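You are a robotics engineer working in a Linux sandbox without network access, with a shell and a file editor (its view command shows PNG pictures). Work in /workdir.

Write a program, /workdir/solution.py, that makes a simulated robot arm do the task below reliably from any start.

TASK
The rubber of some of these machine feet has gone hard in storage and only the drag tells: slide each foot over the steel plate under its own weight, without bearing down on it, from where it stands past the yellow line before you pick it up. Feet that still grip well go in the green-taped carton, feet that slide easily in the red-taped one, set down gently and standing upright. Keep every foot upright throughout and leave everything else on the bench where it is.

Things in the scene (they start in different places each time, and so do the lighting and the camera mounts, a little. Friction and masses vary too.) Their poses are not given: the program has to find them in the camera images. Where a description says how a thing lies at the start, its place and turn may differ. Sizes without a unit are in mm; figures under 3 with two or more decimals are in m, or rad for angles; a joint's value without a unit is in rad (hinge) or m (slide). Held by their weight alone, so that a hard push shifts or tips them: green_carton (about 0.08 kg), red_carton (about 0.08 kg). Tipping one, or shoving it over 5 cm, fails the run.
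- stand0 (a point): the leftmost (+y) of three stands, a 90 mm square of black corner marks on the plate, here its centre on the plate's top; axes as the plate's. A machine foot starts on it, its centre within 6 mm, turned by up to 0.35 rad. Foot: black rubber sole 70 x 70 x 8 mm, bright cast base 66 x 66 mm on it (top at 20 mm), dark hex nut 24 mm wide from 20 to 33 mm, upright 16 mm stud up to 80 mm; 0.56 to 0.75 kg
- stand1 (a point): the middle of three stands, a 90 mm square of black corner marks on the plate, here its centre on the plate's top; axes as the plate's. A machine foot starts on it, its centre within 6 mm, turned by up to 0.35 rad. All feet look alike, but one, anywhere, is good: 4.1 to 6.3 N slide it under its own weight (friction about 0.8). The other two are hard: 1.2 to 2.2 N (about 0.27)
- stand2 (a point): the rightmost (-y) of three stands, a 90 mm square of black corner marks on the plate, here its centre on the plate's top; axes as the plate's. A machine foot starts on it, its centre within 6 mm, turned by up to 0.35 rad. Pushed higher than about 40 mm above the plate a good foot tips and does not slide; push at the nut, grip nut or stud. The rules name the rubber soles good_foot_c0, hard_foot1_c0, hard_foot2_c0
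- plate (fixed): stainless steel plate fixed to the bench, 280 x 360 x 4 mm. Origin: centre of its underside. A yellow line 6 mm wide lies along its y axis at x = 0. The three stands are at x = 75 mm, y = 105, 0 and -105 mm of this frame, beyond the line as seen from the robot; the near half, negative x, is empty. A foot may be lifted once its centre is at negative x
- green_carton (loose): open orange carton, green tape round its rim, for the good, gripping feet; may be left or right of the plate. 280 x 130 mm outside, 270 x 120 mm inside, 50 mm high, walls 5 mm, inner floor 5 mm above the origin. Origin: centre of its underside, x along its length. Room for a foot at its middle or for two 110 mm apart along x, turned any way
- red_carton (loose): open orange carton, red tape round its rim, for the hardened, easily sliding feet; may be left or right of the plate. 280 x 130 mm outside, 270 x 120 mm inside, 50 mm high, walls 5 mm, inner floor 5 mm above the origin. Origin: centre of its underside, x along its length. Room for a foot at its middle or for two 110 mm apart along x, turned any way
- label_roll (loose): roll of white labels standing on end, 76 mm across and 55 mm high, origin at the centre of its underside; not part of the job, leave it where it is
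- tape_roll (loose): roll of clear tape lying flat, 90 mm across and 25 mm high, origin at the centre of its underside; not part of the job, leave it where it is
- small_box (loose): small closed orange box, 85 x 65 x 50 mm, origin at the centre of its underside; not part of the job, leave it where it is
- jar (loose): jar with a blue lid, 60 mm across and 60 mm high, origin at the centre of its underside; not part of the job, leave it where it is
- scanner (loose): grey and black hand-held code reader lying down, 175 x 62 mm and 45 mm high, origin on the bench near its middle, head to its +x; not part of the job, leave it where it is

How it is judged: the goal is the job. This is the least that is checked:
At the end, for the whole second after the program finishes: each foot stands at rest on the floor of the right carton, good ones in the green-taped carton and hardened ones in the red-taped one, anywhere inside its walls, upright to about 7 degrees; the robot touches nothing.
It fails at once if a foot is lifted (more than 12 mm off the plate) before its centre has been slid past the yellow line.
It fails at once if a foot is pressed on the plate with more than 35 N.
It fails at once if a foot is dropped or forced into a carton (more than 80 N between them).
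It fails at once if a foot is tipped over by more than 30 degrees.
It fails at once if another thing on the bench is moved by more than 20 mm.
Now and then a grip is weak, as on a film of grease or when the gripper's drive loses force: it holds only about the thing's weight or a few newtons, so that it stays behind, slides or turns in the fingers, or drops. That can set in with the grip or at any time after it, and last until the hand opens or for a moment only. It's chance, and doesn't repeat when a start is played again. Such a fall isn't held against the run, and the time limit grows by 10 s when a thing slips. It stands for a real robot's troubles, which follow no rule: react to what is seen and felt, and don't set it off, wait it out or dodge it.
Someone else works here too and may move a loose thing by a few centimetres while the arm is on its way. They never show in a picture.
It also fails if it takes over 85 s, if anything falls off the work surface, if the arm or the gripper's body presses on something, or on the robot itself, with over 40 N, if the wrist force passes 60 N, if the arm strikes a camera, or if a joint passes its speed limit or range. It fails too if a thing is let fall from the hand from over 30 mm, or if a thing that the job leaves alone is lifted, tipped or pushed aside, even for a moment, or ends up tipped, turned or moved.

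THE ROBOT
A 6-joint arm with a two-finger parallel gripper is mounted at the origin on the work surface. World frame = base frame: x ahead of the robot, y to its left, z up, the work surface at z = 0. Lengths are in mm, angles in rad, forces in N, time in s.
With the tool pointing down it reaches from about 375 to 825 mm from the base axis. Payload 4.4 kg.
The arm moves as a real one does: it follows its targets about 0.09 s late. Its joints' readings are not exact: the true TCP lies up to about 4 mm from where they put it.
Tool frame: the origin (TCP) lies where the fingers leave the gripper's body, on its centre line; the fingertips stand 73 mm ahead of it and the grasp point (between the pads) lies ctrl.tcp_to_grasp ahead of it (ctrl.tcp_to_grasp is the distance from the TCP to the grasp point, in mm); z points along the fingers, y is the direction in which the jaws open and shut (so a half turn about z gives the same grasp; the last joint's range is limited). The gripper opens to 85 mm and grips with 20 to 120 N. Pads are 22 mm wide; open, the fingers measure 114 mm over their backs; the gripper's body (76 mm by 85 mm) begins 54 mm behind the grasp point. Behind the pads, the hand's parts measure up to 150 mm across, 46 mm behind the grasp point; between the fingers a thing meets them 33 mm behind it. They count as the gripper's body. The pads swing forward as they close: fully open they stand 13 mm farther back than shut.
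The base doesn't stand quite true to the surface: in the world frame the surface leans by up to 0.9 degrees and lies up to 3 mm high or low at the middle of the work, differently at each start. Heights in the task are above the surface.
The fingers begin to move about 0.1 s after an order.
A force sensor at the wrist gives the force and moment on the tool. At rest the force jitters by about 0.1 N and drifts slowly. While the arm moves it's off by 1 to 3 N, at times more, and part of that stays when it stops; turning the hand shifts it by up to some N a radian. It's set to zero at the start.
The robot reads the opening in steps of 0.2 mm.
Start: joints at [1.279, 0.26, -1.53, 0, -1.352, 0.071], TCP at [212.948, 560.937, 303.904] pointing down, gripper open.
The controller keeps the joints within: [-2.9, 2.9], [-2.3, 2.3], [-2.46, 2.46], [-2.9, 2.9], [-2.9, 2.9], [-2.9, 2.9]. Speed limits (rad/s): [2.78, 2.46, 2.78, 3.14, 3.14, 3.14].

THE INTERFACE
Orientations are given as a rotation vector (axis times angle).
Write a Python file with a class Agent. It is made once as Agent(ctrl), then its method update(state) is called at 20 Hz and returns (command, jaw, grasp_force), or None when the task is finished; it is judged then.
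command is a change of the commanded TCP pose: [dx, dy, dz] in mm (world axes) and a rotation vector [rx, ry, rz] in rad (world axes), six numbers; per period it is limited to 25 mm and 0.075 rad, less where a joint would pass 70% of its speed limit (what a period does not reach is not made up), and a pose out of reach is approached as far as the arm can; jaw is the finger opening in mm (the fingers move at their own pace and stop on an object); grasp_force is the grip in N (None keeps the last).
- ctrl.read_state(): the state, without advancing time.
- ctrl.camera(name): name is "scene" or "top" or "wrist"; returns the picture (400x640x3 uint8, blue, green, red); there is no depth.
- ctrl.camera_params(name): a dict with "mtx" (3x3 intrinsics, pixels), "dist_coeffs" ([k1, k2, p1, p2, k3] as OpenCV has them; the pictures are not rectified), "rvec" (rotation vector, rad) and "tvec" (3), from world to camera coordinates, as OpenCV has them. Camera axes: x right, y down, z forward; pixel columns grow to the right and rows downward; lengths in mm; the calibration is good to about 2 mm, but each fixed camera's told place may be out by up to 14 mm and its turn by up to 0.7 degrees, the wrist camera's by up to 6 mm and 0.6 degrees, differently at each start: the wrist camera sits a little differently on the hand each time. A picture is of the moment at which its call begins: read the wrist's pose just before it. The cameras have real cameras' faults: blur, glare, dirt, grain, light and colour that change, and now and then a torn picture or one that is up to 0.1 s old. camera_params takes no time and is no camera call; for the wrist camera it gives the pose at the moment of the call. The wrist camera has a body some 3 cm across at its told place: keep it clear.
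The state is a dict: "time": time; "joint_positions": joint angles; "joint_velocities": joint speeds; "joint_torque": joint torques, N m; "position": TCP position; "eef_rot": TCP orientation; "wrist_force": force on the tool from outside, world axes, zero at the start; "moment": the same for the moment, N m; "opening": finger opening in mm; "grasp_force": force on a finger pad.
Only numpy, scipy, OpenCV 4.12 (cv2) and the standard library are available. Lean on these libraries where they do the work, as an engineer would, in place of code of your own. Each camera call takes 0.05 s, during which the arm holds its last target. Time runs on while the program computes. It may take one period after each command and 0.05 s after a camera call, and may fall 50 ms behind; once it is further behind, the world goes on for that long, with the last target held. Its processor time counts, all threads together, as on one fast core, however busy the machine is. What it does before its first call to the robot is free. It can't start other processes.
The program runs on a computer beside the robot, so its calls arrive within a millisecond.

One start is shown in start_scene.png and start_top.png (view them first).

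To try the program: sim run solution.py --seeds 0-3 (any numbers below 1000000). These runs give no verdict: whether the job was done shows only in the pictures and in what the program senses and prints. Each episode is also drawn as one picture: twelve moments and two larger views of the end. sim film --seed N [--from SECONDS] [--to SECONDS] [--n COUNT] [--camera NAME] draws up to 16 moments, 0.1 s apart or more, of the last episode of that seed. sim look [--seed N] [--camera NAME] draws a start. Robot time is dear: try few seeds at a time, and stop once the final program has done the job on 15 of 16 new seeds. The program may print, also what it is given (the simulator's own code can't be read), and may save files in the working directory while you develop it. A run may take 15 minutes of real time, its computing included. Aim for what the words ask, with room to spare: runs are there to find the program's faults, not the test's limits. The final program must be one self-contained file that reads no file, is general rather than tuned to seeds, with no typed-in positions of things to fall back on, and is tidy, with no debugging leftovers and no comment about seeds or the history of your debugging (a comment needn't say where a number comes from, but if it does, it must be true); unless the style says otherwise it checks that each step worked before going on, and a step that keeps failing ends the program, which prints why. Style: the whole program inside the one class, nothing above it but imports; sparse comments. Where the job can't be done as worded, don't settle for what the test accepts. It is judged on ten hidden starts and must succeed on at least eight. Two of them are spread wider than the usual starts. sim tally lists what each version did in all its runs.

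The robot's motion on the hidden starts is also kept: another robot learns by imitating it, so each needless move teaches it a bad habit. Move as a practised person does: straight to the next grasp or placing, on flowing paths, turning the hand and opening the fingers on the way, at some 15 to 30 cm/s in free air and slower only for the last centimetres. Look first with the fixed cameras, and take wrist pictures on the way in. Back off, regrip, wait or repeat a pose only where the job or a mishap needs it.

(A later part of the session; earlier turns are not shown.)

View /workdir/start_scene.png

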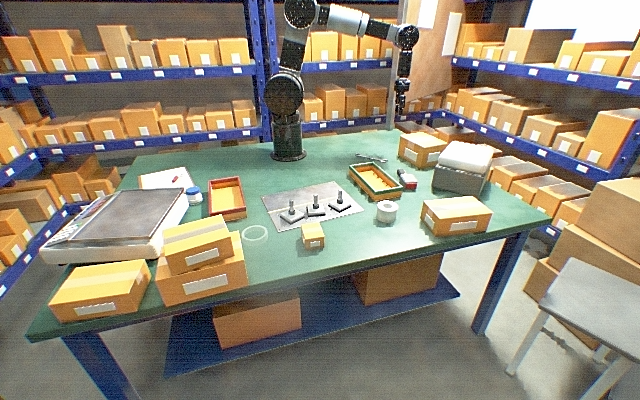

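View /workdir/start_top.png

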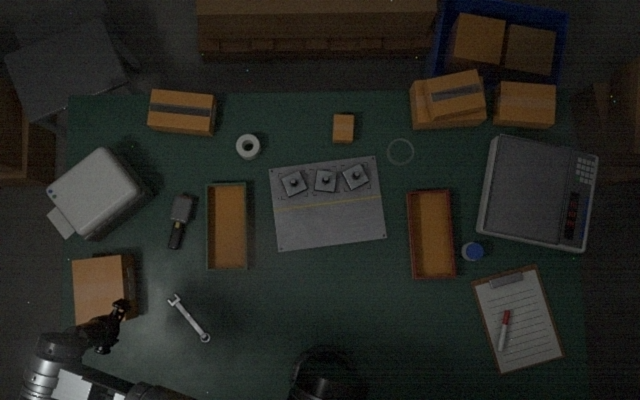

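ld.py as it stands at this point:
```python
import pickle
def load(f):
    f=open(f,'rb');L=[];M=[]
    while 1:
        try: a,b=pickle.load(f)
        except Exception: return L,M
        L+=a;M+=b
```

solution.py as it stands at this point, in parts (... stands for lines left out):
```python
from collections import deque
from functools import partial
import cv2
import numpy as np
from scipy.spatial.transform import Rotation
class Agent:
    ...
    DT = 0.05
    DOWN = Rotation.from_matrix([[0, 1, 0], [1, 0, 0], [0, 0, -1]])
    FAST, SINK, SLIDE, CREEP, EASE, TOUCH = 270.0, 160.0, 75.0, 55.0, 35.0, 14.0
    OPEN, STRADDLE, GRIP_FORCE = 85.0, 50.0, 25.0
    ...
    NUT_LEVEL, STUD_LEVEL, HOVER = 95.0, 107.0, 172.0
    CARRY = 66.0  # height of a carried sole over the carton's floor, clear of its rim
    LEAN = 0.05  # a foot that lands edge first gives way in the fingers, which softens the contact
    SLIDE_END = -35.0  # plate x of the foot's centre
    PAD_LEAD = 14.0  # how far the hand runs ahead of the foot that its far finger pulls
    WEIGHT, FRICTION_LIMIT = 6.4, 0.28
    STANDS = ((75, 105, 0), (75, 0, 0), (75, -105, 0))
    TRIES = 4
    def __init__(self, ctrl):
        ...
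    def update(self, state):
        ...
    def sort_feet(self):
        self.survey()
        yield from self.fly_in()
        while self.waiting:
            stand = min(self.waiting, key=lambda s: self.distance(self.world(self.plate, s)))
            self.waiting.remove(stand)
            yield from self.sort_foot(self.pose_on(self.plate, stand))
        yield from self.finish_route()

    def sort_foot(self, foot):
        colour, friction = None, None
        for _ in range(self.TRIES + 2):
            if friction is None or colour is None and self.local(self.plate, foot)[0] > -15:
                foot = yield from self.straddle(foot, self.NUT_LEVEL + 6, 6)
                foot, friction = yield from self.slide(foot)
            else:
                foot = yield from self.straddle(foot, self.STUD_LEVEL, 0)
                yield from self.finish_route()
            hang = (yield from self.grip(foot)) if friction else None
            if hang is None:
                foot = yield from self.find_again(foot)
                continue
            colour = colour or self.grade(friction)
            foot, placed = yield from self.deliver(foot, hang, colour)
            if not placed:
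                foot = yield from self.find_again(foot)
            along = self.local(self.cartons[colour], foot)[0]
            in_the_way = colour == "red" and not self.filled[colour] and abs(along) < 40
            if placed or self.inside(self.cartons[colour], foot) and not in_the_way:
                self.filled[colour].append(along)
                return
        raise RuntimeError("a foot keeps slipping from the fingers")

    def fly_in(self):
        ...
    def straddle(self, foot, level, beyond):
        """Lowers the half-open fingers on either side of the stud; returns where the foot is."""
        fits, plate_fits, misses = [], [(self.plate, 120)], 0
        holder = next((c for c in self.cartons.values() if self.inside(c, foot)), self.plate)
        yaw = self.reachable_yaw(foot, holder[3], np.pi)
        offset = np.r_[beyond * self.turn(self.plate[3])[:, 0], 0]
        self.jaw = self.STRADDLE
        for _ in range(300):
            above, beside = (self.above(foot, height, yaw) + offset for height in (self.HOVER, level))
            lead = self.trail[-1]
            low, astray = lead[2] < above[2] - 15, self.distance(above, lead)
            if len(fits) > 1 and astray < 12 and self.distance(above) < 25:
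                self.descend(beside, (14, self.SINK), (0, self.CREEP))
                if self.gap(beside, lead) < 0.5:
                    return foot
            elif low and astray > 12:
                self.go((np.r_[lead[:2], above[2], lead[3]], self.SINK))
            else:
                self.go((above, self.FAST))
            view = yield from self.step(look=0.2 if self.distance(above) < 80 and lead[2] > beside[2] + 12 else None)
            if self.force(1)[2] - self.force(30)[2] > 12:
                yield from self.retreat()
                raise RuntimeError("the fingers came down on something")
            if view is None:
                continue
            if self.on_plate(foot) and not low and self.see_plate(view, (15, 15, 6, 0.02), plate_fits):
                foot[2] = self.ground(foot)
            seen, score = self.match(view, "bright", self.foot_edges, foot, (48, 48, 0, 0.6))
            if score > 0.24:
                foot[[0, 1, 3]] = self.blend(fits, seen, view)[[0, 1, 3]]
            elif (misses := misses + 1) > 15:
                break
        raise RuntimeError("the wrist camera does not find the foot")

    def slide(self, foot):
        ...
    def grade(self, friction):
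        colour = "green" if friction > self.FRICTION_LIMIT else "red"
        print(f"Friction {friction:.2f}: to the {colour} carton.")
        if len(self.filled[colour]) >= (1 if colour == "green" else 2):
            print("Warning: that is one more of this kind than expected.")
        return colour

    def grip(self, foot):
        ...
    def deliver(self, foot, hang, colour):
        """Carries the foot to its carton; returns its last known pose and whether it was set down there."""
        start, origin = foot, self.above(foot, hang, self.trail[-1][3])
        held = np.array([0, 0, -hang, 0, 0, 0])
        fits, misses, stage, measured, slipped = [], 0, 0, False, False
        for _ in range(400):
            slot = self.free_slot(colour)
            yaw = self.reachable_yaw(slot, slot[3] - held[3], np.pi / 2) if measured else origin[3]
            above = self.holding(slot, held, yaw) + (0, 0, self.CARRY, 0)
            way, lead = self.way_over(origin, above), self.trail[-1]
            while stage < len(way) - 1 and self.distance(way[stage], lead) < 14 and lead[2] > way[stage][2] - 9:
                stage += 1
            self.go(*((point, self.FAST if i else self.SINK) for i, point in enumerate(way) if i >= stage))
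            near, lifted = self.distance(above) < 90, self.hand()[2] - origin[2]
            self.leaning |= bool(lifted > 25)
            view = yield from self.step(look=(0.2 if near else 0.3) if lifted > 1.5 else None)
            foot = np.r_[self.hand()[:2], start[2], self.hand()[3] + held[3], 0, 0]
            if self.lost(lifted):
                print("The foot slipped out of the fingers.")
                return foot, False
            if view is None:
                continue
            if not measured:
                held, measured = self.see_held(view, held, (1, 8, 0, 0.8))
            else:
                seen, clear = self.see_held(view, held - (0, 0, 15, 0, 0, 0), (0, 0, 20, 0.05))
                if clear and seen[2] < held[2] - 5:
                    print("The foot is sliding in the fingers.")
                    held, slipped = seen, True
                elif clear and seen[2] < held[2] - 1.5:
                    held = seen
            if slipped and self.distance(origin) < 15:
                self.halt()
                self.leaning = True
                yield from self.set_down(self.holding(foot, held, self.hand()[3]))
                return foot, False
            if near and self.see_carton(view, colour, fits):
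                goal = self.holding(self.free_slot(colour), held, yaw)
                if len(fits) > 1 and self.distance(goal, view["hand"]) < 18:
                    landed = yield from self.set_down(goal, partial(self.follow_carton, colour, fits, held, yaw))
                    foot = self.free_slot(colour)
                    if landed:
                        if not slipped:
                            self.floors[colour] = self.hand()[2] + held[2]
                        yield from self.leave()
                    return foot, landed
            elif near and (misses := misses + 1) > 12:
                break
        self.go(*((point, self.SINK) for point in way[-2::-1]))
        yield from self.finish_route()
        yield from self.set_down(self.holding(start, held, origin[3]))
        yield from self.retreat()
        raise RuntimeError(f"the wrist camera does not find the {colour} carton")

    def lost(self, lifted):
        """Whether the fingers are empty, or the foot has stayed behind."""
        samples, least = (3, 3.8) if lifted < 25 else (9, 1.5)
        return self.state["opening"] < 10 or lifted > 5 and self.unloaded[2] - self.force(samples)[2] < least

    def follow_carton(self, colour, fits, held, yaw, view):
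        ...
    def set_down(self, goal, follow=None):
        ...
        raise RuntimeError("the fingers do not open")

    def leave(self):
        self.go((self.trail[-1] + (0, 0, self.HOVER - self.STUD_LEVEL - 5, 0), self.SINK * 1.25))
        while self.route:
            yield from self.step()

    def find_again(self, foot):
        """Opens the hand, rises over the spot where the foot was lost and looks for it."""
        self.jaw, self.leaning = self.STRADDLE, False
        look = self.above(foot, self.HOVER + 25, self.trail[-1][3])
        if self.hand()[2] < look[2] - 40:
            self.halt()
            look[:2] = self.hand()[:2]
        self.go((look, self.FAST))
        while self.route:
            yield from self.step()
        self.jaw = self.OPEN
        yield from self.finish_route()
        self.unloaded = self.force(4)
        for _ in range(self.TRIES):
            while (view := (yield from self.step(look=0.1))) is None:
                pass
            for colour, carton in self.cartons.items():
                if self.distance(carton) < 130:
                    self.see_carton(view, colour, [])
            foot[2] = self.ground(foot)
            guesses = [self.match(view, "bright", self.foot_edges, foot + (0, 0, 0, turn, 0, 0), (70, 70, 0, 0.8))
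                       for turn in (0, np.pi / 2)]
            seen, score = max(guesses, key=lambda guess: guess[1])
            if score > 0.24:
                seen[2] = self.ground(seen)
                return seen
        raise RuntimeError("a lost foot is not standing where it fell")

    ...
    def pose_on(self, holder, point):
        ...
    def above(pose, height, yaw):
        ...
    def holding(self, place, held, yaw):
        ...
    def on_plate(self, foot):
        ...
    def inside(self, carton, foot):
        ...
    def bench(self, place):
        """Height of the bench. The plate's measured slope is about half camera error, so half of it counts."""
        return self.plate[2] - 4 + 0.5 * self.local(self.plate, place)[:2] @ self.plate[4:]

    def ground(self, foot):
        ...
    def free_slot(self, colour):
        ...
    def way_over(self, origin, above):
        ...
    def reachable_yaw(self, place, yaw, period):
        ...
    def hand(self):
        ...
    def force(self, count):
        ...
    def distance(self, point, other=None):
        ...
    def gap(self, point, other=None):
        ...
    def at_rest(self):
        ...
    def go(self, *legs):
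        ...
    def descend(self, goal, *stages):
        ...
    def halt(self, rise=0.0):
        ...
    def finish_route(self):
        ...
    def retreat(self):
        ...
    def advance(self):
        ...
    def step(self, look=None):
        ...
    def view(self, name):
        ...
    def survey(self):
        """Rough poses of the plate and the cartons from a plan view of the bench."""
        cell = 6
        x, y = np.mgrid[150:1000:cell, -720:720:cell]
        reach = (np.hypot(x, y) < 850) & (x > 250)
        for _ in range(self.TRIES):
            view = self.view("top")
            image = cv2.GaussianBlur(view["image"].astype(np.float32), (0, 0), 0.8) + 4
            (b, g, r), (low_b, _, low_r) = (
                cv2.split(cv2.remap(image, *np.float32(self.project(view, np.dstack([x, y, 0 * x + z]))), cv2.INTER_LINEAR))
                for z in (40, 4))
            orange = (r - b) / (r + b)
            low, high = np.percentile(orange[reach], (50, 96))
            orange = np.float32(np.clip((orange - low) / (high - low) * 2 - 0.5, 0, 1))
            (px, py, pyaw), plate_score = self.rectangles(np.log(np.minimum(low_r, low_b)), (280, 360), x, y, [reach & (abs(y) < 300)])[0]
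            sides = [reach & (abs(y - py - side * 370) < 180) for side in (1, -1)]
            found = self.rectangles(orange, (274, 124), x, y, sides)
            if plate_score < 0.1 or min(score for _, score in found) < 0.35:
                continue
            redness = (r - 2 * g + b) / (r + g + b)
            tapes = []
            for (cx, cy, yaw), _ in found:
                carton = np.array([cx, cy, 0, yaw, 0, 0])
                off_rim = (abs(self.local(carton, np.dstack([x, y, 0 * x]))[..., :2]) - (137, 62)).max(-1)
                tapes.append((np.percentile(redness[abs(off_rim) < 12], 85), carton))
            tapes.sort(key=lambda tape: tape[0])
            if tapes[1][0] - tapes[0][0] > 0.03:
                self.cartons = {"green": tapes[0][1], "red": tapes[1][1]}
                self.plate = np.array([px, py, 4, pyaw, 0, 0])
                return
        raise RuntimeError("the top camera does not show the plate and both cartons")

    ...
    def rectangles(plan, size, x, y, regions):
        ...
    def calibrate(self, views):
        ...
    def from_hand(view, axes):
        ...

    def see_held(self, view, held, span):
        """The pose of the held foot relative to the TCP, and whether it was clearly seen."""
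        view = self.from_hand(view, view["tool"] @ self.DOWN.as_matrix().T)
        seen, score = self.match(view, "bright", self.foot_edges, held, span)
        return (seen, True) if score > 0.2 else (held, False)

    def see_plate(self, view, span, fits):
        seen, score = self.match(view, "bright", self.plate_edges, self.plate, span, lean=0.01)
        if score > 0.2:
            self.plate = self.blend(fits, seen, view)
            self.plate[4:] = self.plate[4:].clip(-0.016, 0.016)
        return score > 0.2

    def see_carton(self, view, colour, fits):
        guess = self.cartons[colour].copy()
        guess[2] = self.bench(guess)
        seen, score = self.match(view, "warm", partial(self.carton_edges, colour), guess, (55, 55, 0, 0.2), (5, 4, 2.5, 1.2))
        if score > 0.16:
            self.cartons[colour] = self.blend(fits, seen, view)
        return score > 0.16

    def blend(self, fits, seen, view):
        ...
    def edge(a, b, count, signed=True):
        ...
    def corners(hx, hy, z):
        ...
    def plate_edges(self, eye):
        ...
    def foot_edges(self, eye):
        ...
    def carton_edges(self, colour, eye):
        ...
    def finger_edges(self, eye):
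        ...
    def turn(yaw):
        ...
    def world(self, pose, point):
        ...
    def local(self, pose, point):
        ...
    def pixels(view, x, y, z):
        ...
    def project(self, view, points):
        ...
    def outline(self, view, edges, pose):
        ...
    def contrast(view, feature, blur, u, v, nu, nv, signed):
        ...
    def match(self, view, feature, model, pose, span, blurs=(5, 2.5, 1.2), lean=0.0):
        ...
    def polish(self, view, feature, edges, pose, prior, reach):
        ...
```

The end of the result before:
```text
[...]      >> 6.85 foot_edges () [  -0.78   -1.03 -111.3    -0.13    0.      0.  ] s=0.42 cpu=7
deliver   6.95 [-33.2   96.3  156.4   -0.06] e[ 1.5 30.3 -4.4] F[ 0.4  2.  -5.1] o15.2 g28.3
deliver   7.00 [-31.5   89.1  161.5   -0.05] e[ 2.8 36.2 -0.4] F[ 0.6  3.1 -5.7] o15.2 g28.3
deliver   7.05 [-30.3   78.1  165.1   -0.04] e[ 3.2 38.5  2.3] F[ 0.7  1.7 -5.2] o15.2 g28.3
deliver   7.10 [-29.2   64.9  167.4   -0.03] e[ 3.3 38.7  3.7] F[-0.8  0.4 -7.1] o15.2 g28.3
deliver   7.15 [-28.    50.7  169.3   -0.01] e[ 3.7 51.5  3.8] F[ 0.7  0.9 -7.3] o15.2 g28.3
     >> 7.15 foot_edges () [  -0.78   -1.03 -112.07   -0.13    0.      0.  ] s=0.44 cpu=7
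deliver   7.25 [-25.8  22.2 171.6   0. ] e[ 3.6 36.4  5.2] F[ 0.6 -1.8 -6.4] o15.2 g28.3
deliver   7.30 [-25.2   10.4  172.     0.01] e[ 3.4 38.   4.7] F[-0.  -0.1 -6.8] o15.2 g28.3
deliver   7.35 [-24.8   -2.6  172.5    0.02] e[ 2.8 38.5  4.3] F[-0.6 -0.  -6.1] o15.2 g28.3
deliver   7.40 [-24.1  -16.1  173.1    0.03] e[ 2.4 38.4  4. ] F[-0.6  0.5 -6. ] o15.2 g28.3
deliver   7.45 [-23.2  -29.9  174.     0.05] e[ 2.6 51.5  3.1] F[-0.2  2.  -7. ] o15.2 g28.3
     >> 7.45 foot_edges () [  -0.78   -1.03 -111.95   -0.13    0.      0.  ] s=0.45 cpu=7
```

```bash
cd /workdir && cp solution.py sol_v11.py && python3 - <<'E'
s=open('solution.py').read()
a=s.index("    def find_again(");b=s.index("    # Places")
s=s[:a]+'''    def find_again(self, foot):
        """Opens the hand, rises over the spot where the foot was lost and looks for it there, then round about."""
        self.jaw, self.leaning = self.STRADDLE, False
        if self.hand()[2] < foot[2] + self.HOVER - 15:
            self.halt()
            foot = np.r_[self.hand()[:2], foot[2:]]
        for shift in ((0, 0), (0, 90), (90, 0), (0, -90), (-90, 0)):
            spot = np.r_[foot[:2] + shift, foot[2:]]
            if any(shift) and not 350 < np.hypot(*spot[:2]) < 820:
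                continue
            self.go((self.above(spot, self.HOVER + 25, self.trail[-1][3]), self.FAST))
            yield from self.follow_route()
            self.jaw = self.OPEN
            yield from self.come_to_rest()
            self.unloaded = self.force(4)
            for _ in range(2):
                view = yield from self.step(look=0)
                if (seen := self.see_lost(view, spot)) is not None:
                    return seen
        raise RuntimeError("a lost foot is not standing near where it fell")

'''+s[b:]
s=s.replace('''    def see_plate(self''','''    def see_lost(self, view, spot):
        """The pose of an upright foot near `spot` that is none of the other feet, or None."""
        others = [self.world(self.plate, stand) for stand in self.waiting]
        for colour in self.cartons:
            if self.distance(self.cartons[colour], spot) < 130:
                self.see_carton(view, colour, [])
            others += [self.world(self.cartons[colour], (along, 0, 0)) for along in self.filled[colour]]
        guesses = (np.r_[spot[:2], self.ground(spot), spot[3] + turn, 0, 0] for turn in (0, np.pi / 2))
        matches = [self.match(view, "bright", self.foot_edges, guess, (70, 70, 0, 0.8)) for guess in guesses]
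        seen, score = max(matches, key=lambda found: found[1])
        if score < 0.18 or any(self.distance(seen, other) < 45 for other in others):
            return None
        seen[2] = self.ground(seen)
        return seen

    def see_plate(self''')
s=s.replace("finish_route","come_to_rest")
s=s.replace('''        self.go((self.trail[-1] + (0, 0, self.HOVER - self.STUD_LEVEL - 5, 0), self.SINK * 1.25))
        while self.route:
            yield from self.step()
''','''        self.go((self.trail[-1] + (0, 0, self.HOVER - self.STUD_LEVEL - 5, 0), self.SINK * 1.25))
        yield from self.follow_route()
''')
s=s.replace('''    def come_to_rest(self):''','''    def follow_route(self):
        while self.route:
            yield from self.step()

    def come_to_rest(self):''')
s=s.replace("            if score > 0.24:\n                foot[[0","            if score > (0.24 if misses < 3 else 0.18):\n                foot[[0")
# deliver: slip tracking split off
s=s.replace('''            if not measured:
                held, measured = self.see_held(view, held, (1, 8, 0, 0.8))
            else:
                seen, clear = self.see_held(view, held - (0, 0, 15, 0, 0, 0), (0, 0, 20, 0.05))
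                if clear and seen[2] < held[2] - 5:
                    print("The foot is sliding in the fingers.")
                    held, slipped = seen, True
                elif clear and seen[2] < held[2] - 1.5:
                    held = seen
''','''            if measured:
                held, sliding = self.track_held(view, held)
                slipped |= sliding
            else:
                held, measured = self.see_held(view, held, (1, 8, 0, 0.8))
''')
s=s.replace('''    def see_lost(self''','''    def track_held(self, view, held):
        """Follows the held foot down the fingers; returns its pose and whether it has slid markedly."""
        seen, clear = self.see_held(view, held - (0, 0, 15, 0, 0, 0), (0, 0, 20, 0.05))
        sunk = held[2] - seen[2] if clear else 0.0
        if sunk > 5:
            print("The foot is sliding in the fingers.")
        return seen if sunk > 1.5 else held, bool(sunk > 5)

    def see_lost(self''')
open('solution.py','w').write(s)
E
python3 -c "import solution"; awk 'length>120{print FILENAME": "FNR": "length}' solution.py; python3 -m pyflakes solution.py 2>&1 | head
```

```text
solution.py: 489: 124
solution.py: 494: 138
solution.py: 583: 125
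```

```bash
cd /workdir && python3 - <<'E'
s=open('solution.py').read()
def rep(a,b):
    global s
    assert s.count(a)==1,a
    s=s.replace(a,b)
rep('''        colour, friction = None, None
        for _ in range(self.TRIES + 2):
            if friction is None or colour is None and self.local(self.plate, foot)[0] > -15:
                foot = yield from self.straddle(foot, self.NUT_LEVEL + 6, 6)
                foot, friction = yield from self.slide(foot)
''','''        colour, picked = None, False
        for _ in range(self.TRIES + 2):
            if colour is None or (not picked and self.local(self.plate, foot)[0] > -15):
                foot = yield from self.straddle(foot, self.NUT_LEVEL + 6, 6)
                foot, friction = yield from self.slide(foot)
                colour = self.grade(friction)
''')
rep("if friction else None\n            if hang","if colour else None\n            if hang")
rep("            colour = colour or self.grade(friction)\n","            picked = True\n")
rep("if placed or self.inside(self.cartons[colour], foot) and not in_the_way:","if placed or (self.inside(self.cartons[colour], foot) and not in_the_way):")
rep('''        colour = "green" if friction > self.FRICTION_LIMIT else "red"
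        print(f"Friction {friction:.2f}: to the {colour} carton.")
        if len(self.filled[colour]) >= (1 if colour == "green" else 2):
            print("Warning: that is one more of this kind than expected.")
''','''        if friction is None:
            print("The finger felt no drag.")
            return None
        colour = "green" if friction > self.FRICTION_LIMIT else "red"
        print(f"Friction {friction:.2f}: to the {colour} carton.")
        if len(self.filled[colour]) >= self.EXPECTED[colour]:
            raise RuntimeError(f"that is one foot too many for the {colour} carton")
''')
rep('''    TRIES = 4
''','''    EXPECTED = {"green": 1, "red": 2}
    TRIES = 4
''')
rep("a foot keeps slipping from the fingers","a foot keeps escaping the fingers")
rep("The plate's measured slope is about half camera error, so half of it counts.","The plate's measured slope is partly camera error, so only half of it counts.")
rep('''return self.state["opening"] < 10 or lifted > 5 and self.unloaded[2] - self.force(samples)[2] < least''','''return self.state["opening"] < 10 or (lifted > 5 and self.unloaded[2] - self.force(samples)[2] < least)''')
rep('''            (b, g, r), (low_b, _, low_r) = (
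                cv2.split(cv2.remap(image, *np.float32(self.project(view, np.dstack([x, y, 0 * x + z]))), cv2.INTER_LINEAR))
                for z in (40, 4))
''','''            maps = (np.float32(self.project(view, np.dstack([x, y, 0 * x + z]))) for z in (40, 4))
            (b, g, r), (low_b, _, low_r) = (cv2.split(cv2.remap(image, *uv, cv2.INTER_LINEAR)) for uv in maps)
''')
rep('''            (px, py, pyaw), plate_score = self.rectangles(np.log(np.minimum(low_r, low_b)), (280, 360), x, y, [reach & (abs(y) < 300)])[0]
''','''            bright = np.log(np.minimum(low_r, low_b))
            (px, py, pyaw), plate_score = self.rectangles(bright, (280, 360), x, y, [reach & (abs(y) < 300)])[0]
''')
rep('''        seen, score = self.match(view, "warm", partial(self.carton_edges, colour), guess, (55, 55, 0, 0.2), (5, 4, 2.5, 1.2))
''','''        model = partial(self.carton_edges, colour)
        seen, score = self.match(view, "warm", model, guess, (55, 55, 0, 0.2), (5, 4, 2.5, 1.2))
''')
open('solution.py','w').write(s)
inj=open('inj.txt').read();base=s+open('dbg.txt').read()
open('i1.py','w').write(base+inj%"[('up',8),('y',120),('y',30)]")
E
awk 'length>120{print FNR": "length}' solution.py; sim run i1.py --seeds 16 | tee out.txt; python3 sm.py $(grep -o 'd/r[0-9]*.pkl' out.txt) 2>/dev/null | cut -c1-200; ls -t pics | head -3
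```

```text
seed 16: ran (29.2 s)
  peaks (forces smoothed over 0.04 s; joint_speed as a share of its limit): {'wrist_N': 27.58, 'joint_speed': 0.32}; upsets: ['red_carton was moved 20 mm at 0.8 s']
  printed:
    d/r18121.pkl
    Friction 0.52: to the green carton.
    INJECT ('up', 8) 6.7 386 12
    The foot slipped out of the fingers.
    Friction 0.17: to the red carton.
    INJECT ('y', 120) 21.2 119 73
    The foot slipped out of the fingers.
    Stopped: a lost foot is not standing near where it fell.
    mount [3.2 0.8 2.6]
seed 16 drawn, picture: /workdir/pics/film_28_16.png
1 run
== d/r18121.pkl
fly_in     0.00 2.45s Fz[-1.2 0.9] Fxy 2.2 finger[55]
straddle   2.45 1.00s Fz[-0.9 1.8] Fxy 1.5 plate[43, 43, 45] foot[47, 47, 46, 45]
slide      3.45 2.05s Fz[-3.1 0.6] Fxy 3.2 pad 2.10 fz -2.3 base [ 0.2 -0.1 -0.1] npress 0/24 tilt [-0.1  0.6]
grip       5.50 1.00s Fz[-2.7 1.3] Fxy 8.2
deliver    6.50 0.40s Fz[-7.3 -0.7] Fxy 2.9 hang0 111.3 vis [-0.6] foot[32]
follow_route 6.90 0.25s Fz[-0.3 1.6] Fxy 1.7
come_to_rest 7.15 0.50s Fz[-1.5 1.1] Fxy 0.8
find_again 7.65 0.05s Fz[-0.5 -0.5] Fxy 0.2
straddle   7.70 1.00s Fz[-1.0 0.8] Fxy 0.8 plate[50, 52] foot[47, 45, 47, 40, 45, 46]
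come_to_rest 8.70 0.40s Fz[-1.1 0.1] Fxy 0.7
grip       9.10 0.60s Fz[-0.4 0.2] Fxy 0.4
deliver    9.70 2.25s Fz[-8.0 -4.9] Fxy 2.5 hang0 116.6 vis [-0.9 -0.6 -0.9 -1.1 -1.  -1.4 -1.1 -1.4] foot[33, 32, 35, 34, 33, 39, 35, 35] carton[26, 42]
set_down   11.95 1.85s Fz[-7.6 29.0] Fxy 8.5 floor err 1.2 [4.2 4.3 4.2 4.2 4.2] [('green',)] foot[36] carton[41, 39, 42]
follow_route 13.80 0.30s Fz[-1.1 0.7] Fxy 1.0
straddle   14.10 2.00s Fz[-1.5 1.3] Fxy 1.6 plate[39, 47] foot[44, 43, 45, 42]
slide      16.10 2.10s Fz[-1.2 0.6] Fxy 1.9 pad 0.92 fz -0.9 base [ 0.3 -0.2  0.1] npress 0/22 tilt [-0.4 -0.5]
grip       18.20 1.00s Fz[-1.3 0.6] Fxy 2.0
deliver    19.20 2.40s Fz[-9.7 -0.0] Fxy 3.7 hang0 111.2 vis [-0.6 -0.4 -0.4 -0.1 -0.3 -0.4 -0.4  8.9] foot[33, 34, 37, 33, 36, 34, 33, 20] carton[30]
follow_route 21.60 0.05s Fz[-0.3 -0.3] Fxy 1.1
come_to_rest 21.70 0.90s Fz[-0.6 1.0] Fxy 2.6
find_again 22.60 0.10s Fz[-0.2 -0.1] Fxy 0.2
follow_route 22.75 0.35s Fz[-0.6 0.6] Fxy 2.1 foot[10, 16] carton[42]
come_to_rest 23.10 0.75s Fz[-0.6 1.1] Fxy 1.6
find_again 23.85 0.10s Fz[0.1 0.3] Fxy 0.3
follow_route 24.00 0.50s Fz[-0.3 1.4] Fxy 1.5 foot[15, 15] carton[28]
come_to_rest 24.50 0.60s Fz[-1.0 0.6] Fxy 1.4
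find_again 25.10 0.10s Fz[0.1 0.1] Fxy 0.3
follow_route 25.25 0.50s Fz[-0.5 0.6] Fxy 1.4 foot[11, 13] carton[40]
come_to_rest 25.75 0.70s Fz[-0.5 1.0] Fxy 1.3
find_again 26.45 0.10s Fz[-0.1 -0.1] Fxy 0.3
follow_route 26.60 0.50s Fz[-0.4 0.5] Fxy 1.5 foot[11, 10] carton[37]
come_to_rest 27.10 0.60s Fz[-0.8 0.3] Fxy 2.0
find_again 27.70 0.10s Fz[-0.0 0.2] Fxy 0.1
sort_feet  27.85 0.05s Fz[0.1 0.1] Fxy 0.1
film_28_16.png
film_27_15.png
film_26_14.png
```

```bash
cd /workdir && python3 an.py d/r18121.pkl 21 28 0 | head -0; sim film --seed 16 --from 21.1 --to 22.6 --n 16 --camera scene | tail -1
```

View /workdir/pics/film_28_16.png

```text
picture: /workdir/pics/part_1_16.png
Exception ignored on flushing sys.stdout:
BrokenPipeError: [Errno 32] Broken pipe
```

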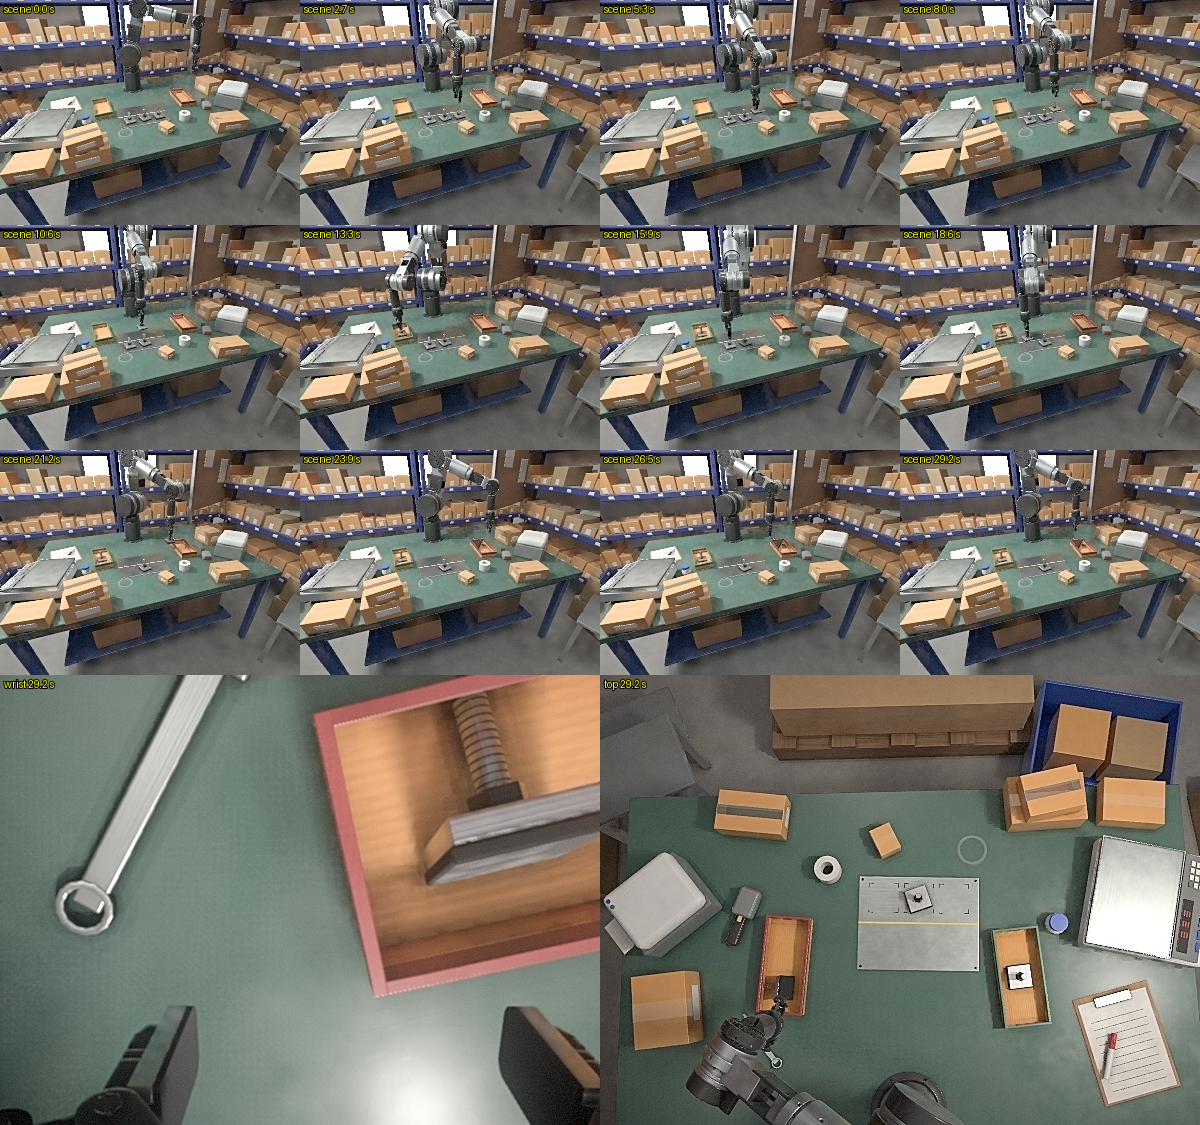

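```bash
cd /workdir && sed -n 1,340p solution.py; python3 - <<'E'
import ast,re
s=open('/workdir/solution.py').read();t=ast.parse(s)
c=t.body[-1]
for n in c.body:
    names=[n.name] if isinstance(n,ast.FunctionDef) else [x.id for x in ast.walk(n) if isinstance(x,ast.Name) and isinstance(x.ctx,ast.Store)]
    for k in names:
        if not re.search(r'self\.'+k+r'\b',s): print('unused',k)
E
```

```text
from collections import deque
from functools import partial

import cv2
import numpy as np
from scipy.spatial.transform import Rotation


class Agent:
    """Drags each foot over the line with one finger, then sorts it by the drag felt at the wrist.

    The pose of a thing is (x, y, z, yaw, slope along x, slope along y). A waypoint is the TCP's
    (x, y, z, yaw), fingers down; at yaw 0 the jaws open along world x. Units: mm, rad, N, s.
    """

    DT = 0.05
    DOWN = Rotation.from_matrix([[0, 1, 0], [1, 0, 0], [0, 0, -1]])
    FAST, SINK, SLIDE, CREEP, EASE, TOUCH = 270.0, 160.0, 75.0, 55.0, 35.0, 14.0
    OPEN, STRADDLE, GRIP_FORCE = 85.0, 50.0, 25.0
    # Heights of the TCP over a foot's sole: fingertips beside the nut, beside the stud, clear of the stud
    NUT_LEVEL, STUD_LEVEL, HOVER = 95.0, 107.0, 172.0
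    CARRY = 66.0  # height of a carried sole over the carton's floor, clear of its rim
    LEAN = 0.05  # a foot that lands edge first gives way in the fingers, which softens the contact
    SLIDE_END = -35.0  # plate x of the foot's centre
    PAD_LEAD = 14.0  # how far the hand runs ahead of the foot that its far finger pulls
    WEIGHT, FRICTION_LIMIT = 6.4, 0.28
    STANDS = ((75, 105, 0), (75, 0, 0), (75, -105, 0))
    EXPECTED = {"green": 1, "red": 2}
    TRIES = 4

    def __init__(self, ctrl):
        cv2.setNumThreads(1)
        self.ctrl = ctrl
        self.state = ctrl.read_state()
        self.sent = self.state["position"].copy(), Rotation.from_rotvec(self.state["eef_rot"])
        self.smoothing = np.hanning(11)[1:-1] / np.hanning(11).sum()
        self.trail = deque([self.hand()] * len(self.smoothing), len(self.smoothing))
        self.aim = self.hand()
        self.route = []
        self.clock = self.pictured = self.state["time"]
        self.forces = deque([self.state["wrist_force"]], 40)
        self.unloaded, self.speed = self.state["wrist_force"], 0.0
        self.jaw, self.lean, self.leaning = self.OPEN, 0.0, False
        self.mount = np.zeros(3)
        self.plate, self.cartons = None, {}
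        self.filled, self.floors = {"green": [], "red": []}, {}
        self.waiting = list(self.STANDS)
        self.job = self.sort_feet()

    def update(self, state):
        elapsed = max(state["time"] - self.state["time"], self.DT)
        self.speed = np.linalg.norm(state["position"] - self.state["position"]) / elapsed
        self.state = state
        self.forces.append(state["wrist_force"])
        try:
            return next(self.job), self.jaw, self.GRIP_FORCE
        except StopIteration:
            print("Done: all three feet are sorted.")
        except RuntimeError as reason:
            print(f"Stopped: {reason}.")
        return None

    # The job

    def sort_feet(self):
        self.survey()
        yield from self.fly_in()
        while self.waiting:
            stand = min(self.waiting, key=lambda s: self.distance(self.world(self.plate, s)))
            self.waiting.remove(stand)
            yield from self.sort_foot(self.pose_on(self.plate, stand))
        yield from self.come_to_rest()

    def sort_foot(self, foot):
        colour, picked = None, False
        for _ in range(self.TRIES + 2):
            if colour is None or (not picked and self.local(self.plate, foot)[0] > -15):
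                foot = yield from self.straddle(foot, self.NUT_LEVEL + 6, 6)
                foot, friction = yield from self.slide(foot)
                colour = self.grade(friction)
            else:
                foot = yield from self.straddle(foot, self.STUD_LEVEL, 0)
                yield from self.come_to_rest()
            hang = (yield from self.grip(foot)) if colour else None
            if hang is None:
                foot = yield from self.find_again(foot)
                continue
            picked = True
            foot, placed = yield from self.deliver(foot, hang, colour)
            if not placed:
                foot = yield from self.find_again(foot)
            along = self.local(self.cartons[colour], foot)[0]
            in_the_way = colour == "red" and not self.filled[colour] and abs(along) < 40
            if placed or (self.inside(self.cartons[colour], foot) and not in_the_way):
                self.filled[colour].append(along)
                return
        raise RuntimeError("a foot keeps escaping the fingers")

    def fly_in(self):
        """Heads for the first stand, finding the camera's mount and the plate on the way."""
        views = []
        first = min(self.STANDS, key=lambda s: self.distance(self.world(self.plate, s)))
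        coarse = self.plate
        for _ in range(400):
            above = self.above(self.pose_on(self.plate, first), self.HOVER + 15, self.plate[3])
            self.go((above, self.FAST))
            near = self.distance(above) < 110
            view = yield from self.step(look=0.2 if near else 0.35)
            if view is None:
                continue
            if len(views) < 5:
                views.append(view)
                if len(views) == 5:
                    self.calibrate(views)
            elif near and self.see_plate(view, (50, 50, 10, 0.08), []):
                for carton in self.cartons.values():
                    carton[:2] += self.plate[:2] - coarse[:2]
                return
        raise RuntimeError("the wrist camera does not find the plate")

    def straddle(self, foot, level, beyond):
        """Lowers the half-open fingers on either side of the stud; returns where the foot is."""
        fits, plate_fits, misses = [], [(self.plate, 120)], 0
        holder = next((c for c in self.cartons.values() if self.inside(c, foot)), self.plate)
        yaw = self.reachable_yaw(foot, holder[3], np.pi)
        offset = np.r_[beyond * self.turn(self.plate[3])[:, 0], 0]
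        self.jaw = self.STRADDLE
        for _ in range(300):
            above, beside = (self.above(foot, height, yaw) + offset for height in (self.HOVER, level))
            lead = self.trail[-1]
            low, astray = lead[2] < above[2] - 15, self.distance(above, lead)
            if len(fits) > 1 and astray < 12 and self.distance(above) < 25:
                self.descend(beside, (14, self.SINK), (0, self.CREEP))
                if self.gap(beside, lead) < 0.5:
                    return foot
            elif low and astray > 12:
                self.go((np.r_[lead[:2], above[2], lead[3]], self.SINK))
            else:
                self.go((above, self.FAST))
            view = yield from self.step(look=0.2 if self.distance(above) < 80 and lead[2] > beside[2] + 12 else None)
            if self.force(1)[2] - self.force(30)[2] > 12:
                yield from self.retreat()
                raise RuntimeError("the fingers came down on something")
            if view is None:
                continue
            if self.on_plate(foot) and not low and self.see_plate(view, (15, 15, 6, 0.02), plate_fits):
                foot[2] = self.ground(foot)
            seen, score = self.match(view, "bright", self.foot_edges, foot, (48, 48, 0, 0.6))
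            if score > (0.24 if misses < 3 else 0.18):
                foot[[0, 1, 3]] = self.blend(fits, seen, view)[[0, 1, 3]]
            elif (misses := misses + 1) > 15:
                break
        raise RuntimeError("the wrist camera does not find the foot")

    def slide(self, foot):
        """Pulls the loose foot along with the far finger; returns where it ends and its drag over its load.

        The hand climbs a little on the way: a pad that sinks at all bears down on the foot by friction.
        """
        x, y, _ = self.local(self.plate, foot)
        stop, yaw = max(min(self.SLIDE_END, x - 50), -100), self.trail[-1][3]
        profile = ((x - 6, 0, self.EASE), (x - 25, 2, self.CREEP), (stop - self.PAD_LEAD, 4.5, self.SLIDE))
        self.go(*((self.above(self.pose_on(self.plate, (along, y, 0)), self.NUT_LEVEL + climb, yaw), speed)
                  for along, climb, speed in profile))
        unloaded, frictions, relief = [self.force(3)], [], 0.0
        while self.route:
            yield from self.step()
            # Only one pad is loaded, and the gripper reports the mean of the two.
            drag = 2 * self.state["grasp_force"]
            if drag < 0.2 and not frictions:
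                unloaded.append(self.force(1))
            self.unloaded = np.median(unloaded[-12:], 0)
            force = self.force(1) - self.unloaded
            if np.linalg.norm(force) > 25:
                yield from self.retreat()
                raise RuntimeError("the foot is jammed on the plate")
            if force[2] > 1.2 and relief < 2:
                relief += 0.4
                self.route = [(point + (0, 0, 0.4, 0), speed) for point, speed in self.route]
                self.trail[-1] = self.trail[-1] + (0, 0, 0.4, 0)
            if drag > 0.2 and x - self.local(self.plate, self.hand())[0] > self.PAD_LEAD + 6:
                frictions.append(drag / max(self.WEIGHT + force[2], 3))
        foot = np.r_[self.world(self.plate, (stop, y, 0)), foot[3:]]
        return foot, np.median(frictions) if len(frictions) > 4 else None

    def grade(self, friction):
        if friction is None:
            print("The finger felt no drag.")
            return None
        colour = "green" if friction > self.FRICTION_LIMIT else "red"
        print(f"Friction {friction:.2f}: to the {colour} carton.")
        if len(self.filled[colour]) >= self.EXPECTED[colour]:
            raise RuntimeError(f"that is one foot too many for the {colour} carton")
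        return colour

    def grip(self, foot):
        """Closes on the stud while rising; returns how far the sole hangs below the TCP, or None."""
        centred = self.above(foot, self.STUD_LEVEL, self.trail[-1][3])
        self.go((centred, self.EASE), (centred + (0, 0, 22, 0), self.EASE * 0.9))
        for _ in range(50):
            before = self.hand()[2]
            yield from self.step()
            height, opening = self.hand()[2] - foot[2], self.state["opening"]
            if height > self.STUD_LEVEL - 1.5 and self.hand()[2] > before + 0.2 and self.distance(centred) < 8:
                self.jaw = 0.0
            if opening < 10:
                break
            if opening < 30 and self.state["grasp_force"] > 8:
                return (self.hand()[2] + before) / 2 - foot[2]
        print("The fingers did not get hold of the stud.")
        return None

    def deliver(self, foot, hang, colour):
        """Carries the foot to its carton; returns its last known pose and whether it was set down there."""
        start, origin = foot, self.above(foot, hang, self.trail[-1][3])
        held = np.array([0, 0, -hang, 0, 0, 0])
        fits, misses, stage, measured, slipped = [], 0, 0, False, False
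        for _ in range(400):
            slot = self.free_slot(colour)
            yaw = self.reachable_yaw(slot, slot[3] - held[3], np.pi / 2) if measured else origin[3]
            above = self.holding(slot, held, yaw) + (0, 0, self.CARRY, 0)
            way, lead = self.way_over(origin, above), self.trail[-1]
            while stage < len(way) - 1 and self.distance(way[stage], lead) < 14 and lead[2] > way[stage][2] - 9:
                stage += 1
            self.go(*((point, self.FAST if i else self.SINK) for i, point in enumerate(way) if i >= stage))
            near, lifted = self.distance(above) < 90, self.hand()[2] - origin[2]
            self.leaning |= bool(lifted > 25)
            view = yield from self.step(look=(0.2 if near else 0.3) if lifted > 1.5 else None)
            foot = np.r_[self.hand()[:2], start[2], self.hand()[3] + held[3], 0, 0]
            if self.lost(lifted):
                print("The foot slipped out of the fingers.")
                return foot, False
            if view is None:
                continue
            if measured:
                held, sliding = self.track_held(view, held)
                slipped |= sliding
            else:
                held, measured = self.see_held(view, held, (1, 8, 0, 0.8))
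            if slipped and self.distance(origin) < 15:
                self.halt()
                self.leaning = True
                yield from self.set_down(self.holding(foot, held, self.hand()[3]))
                return foot, False
            if near and self.see_carton(view, colour, fits):
                goal = self.holding(self.free_slot(colour), held, yaw)
                if len(fits) > 1 and self.distance(goal, view["hand"]) < 18:
                    landed = yield from self.set_down(goal, partial(self.follow_carton, colour, fits, held, yaw))
                    foot = self.free_slot(colour)
                    if landed:
                        if not slipped:
                            self.floors[colour] = self.hand()[2] + held[2]
                        yield from self.leave()
                    return foot, landed
            elif near and (misses := misses + 1) > 12:
                break
        self.go(*((point, self.SINK) for point in way[-2::-1]))
        yield from self.come_to_rest()
        yield from self.set_down(self.holding(start, held, origin[3]))
        yield from self.retreat()
        raise RuntimeError(f"the wrist camera does not find the {colour} carton")

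    def lost(self, lifted):
        """Whether the fingers are empty, or the foot has stayed behind."""
        samples, least = (3, 3.8) if lifted < 25 else (9, 1.5)
        return self.state["opening"] < 10 or (lifted > 5 and self.unloaded[2] - self.force(samples)[2] < least)

    def follow_carton(self, colour, fits, held, yaw, view):
        self.see_carton(view, colour, fits)
        return self.holding(self.free_slot(colour), held, yaw) if len(fits) > 1 else None

    def set_down(self, goal, follow=None):
        """Lowers the foot until its weight leaves the wrist and lets go; returns whether that was near `goal`."""
        for _ in range(200):
            height, lead = self.hand()[2] - goal[2], self.trail[-1]
            if self.distance(goal, lead) > 10:
                self.go((np.r_[goal[:2], lead[2], goal[3]], self.FAST))
            else:
                self.descend(goal, (31, self.SINK), (14, self.CREEP), (-35, self.TOUCH))
            view = yield from self.step(look=0.2 if follow and height > 50 else None)
            if view is not None and (better := follow(view)) is not None:
                goal = better
            if self.state["opening"] < 10:
                print("The foot slipped out of the fingers.")
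                height = np.inf
                break
            carried = min(self.force(16)[2], self.unloaded[2] - 4.5)
            relief = self.force(1)[2] - carried
            if relief > (4 if height < 20 else 7):
                self.halt(0.5)
                if relief < 10:
                    yield from self.step()
                if self.force(1)[2] - carried > 3:
                    break
        else:
            raise RuntimeError("the foot does not touch down")
        self.halt(1.5)
        self.jaw = self.STRADDLE
        for _ in range(20):
            yield from self.step()
            if self.state["opening"] > 20:
                self.leaning = False
                return height < 18
        raise RuntimeError("the fingers do not open")

    def leave(self):
        self.go((self.trail[-1] + (0, 0, self.HOVER - self.STUD_LEVEL - 5, 0), self.SINK * 1.25))
        yield from self.follow_route()

    def find_again(self, foot):
        """Opens the hand, rises over the spot where the foot was lost and looks for it there, then round about."""
        self.jaw, self.leaning = self.STRADDLE, False
        if self.hand()[2] < foot[2] + self.HOVER - 15:
            self.halt()
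            foot = np.r_[self.hand()[:2], foot[2:]]
        for shift in ((0, 0), (0, 90), (90, 0), (0, -90), (-90, 0)):
            spot = np.r_[foot[:2] + shift, foot[2:]]
            if any(shift) and not 350 < np.hypot(*spot[:2]) < 820:
                continue
            self.go((self.above(spot, self.HOVER + 25, self.trail[-1][3]), self.FAST))
            yield from self.follow_route()
            self.jaw = self.OPEN
            yield from self.come_to_rest()
            self.unloaded = self.force(4)
            for _ in range(2):
                view = yield from self.step(look=0)
                if (seen := self.see_lost(view, spot)) is not None:
                    return seen
        raise RuntimeError("a lost foot is not standing near where it fell")

    # Places

    def pose_on(self, holder, point):
        return np.r_[self.world(holder, point), holder[3], 0, 0]

    @staticmethod
    def above(pose, height, yaw):
        return np.r_[pose[:2], pose[2] + height, yaw]

    def holding(self, place, held, yaw):
unused __init__
unused update
```

```bash
cd /workdir && for f in d/r23544.pkl d/r23546.pkl d/r23547.pkl d/r23550.pkl; do python3 - $f <<'E'
import sys,numpy as np
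from ld import load
L,M=load(sys.argv[1]);np.set_printoptions(precision=1,suppress=True)
k=[i for i,l in enumerate(L) if l[0]=='find_again']
if k and L[k[0]-1][0]=='deliver':
    print(sys.argv[1])
    for l in L[k[0]-24:k[0]+3]: print(l[0],round(l[1]['time'],2),l[1]['position'],l[1]['wrist_force'],l[1]['opening'].__round__(1),round(l[1]['grasp_force'],1))
E
done
```

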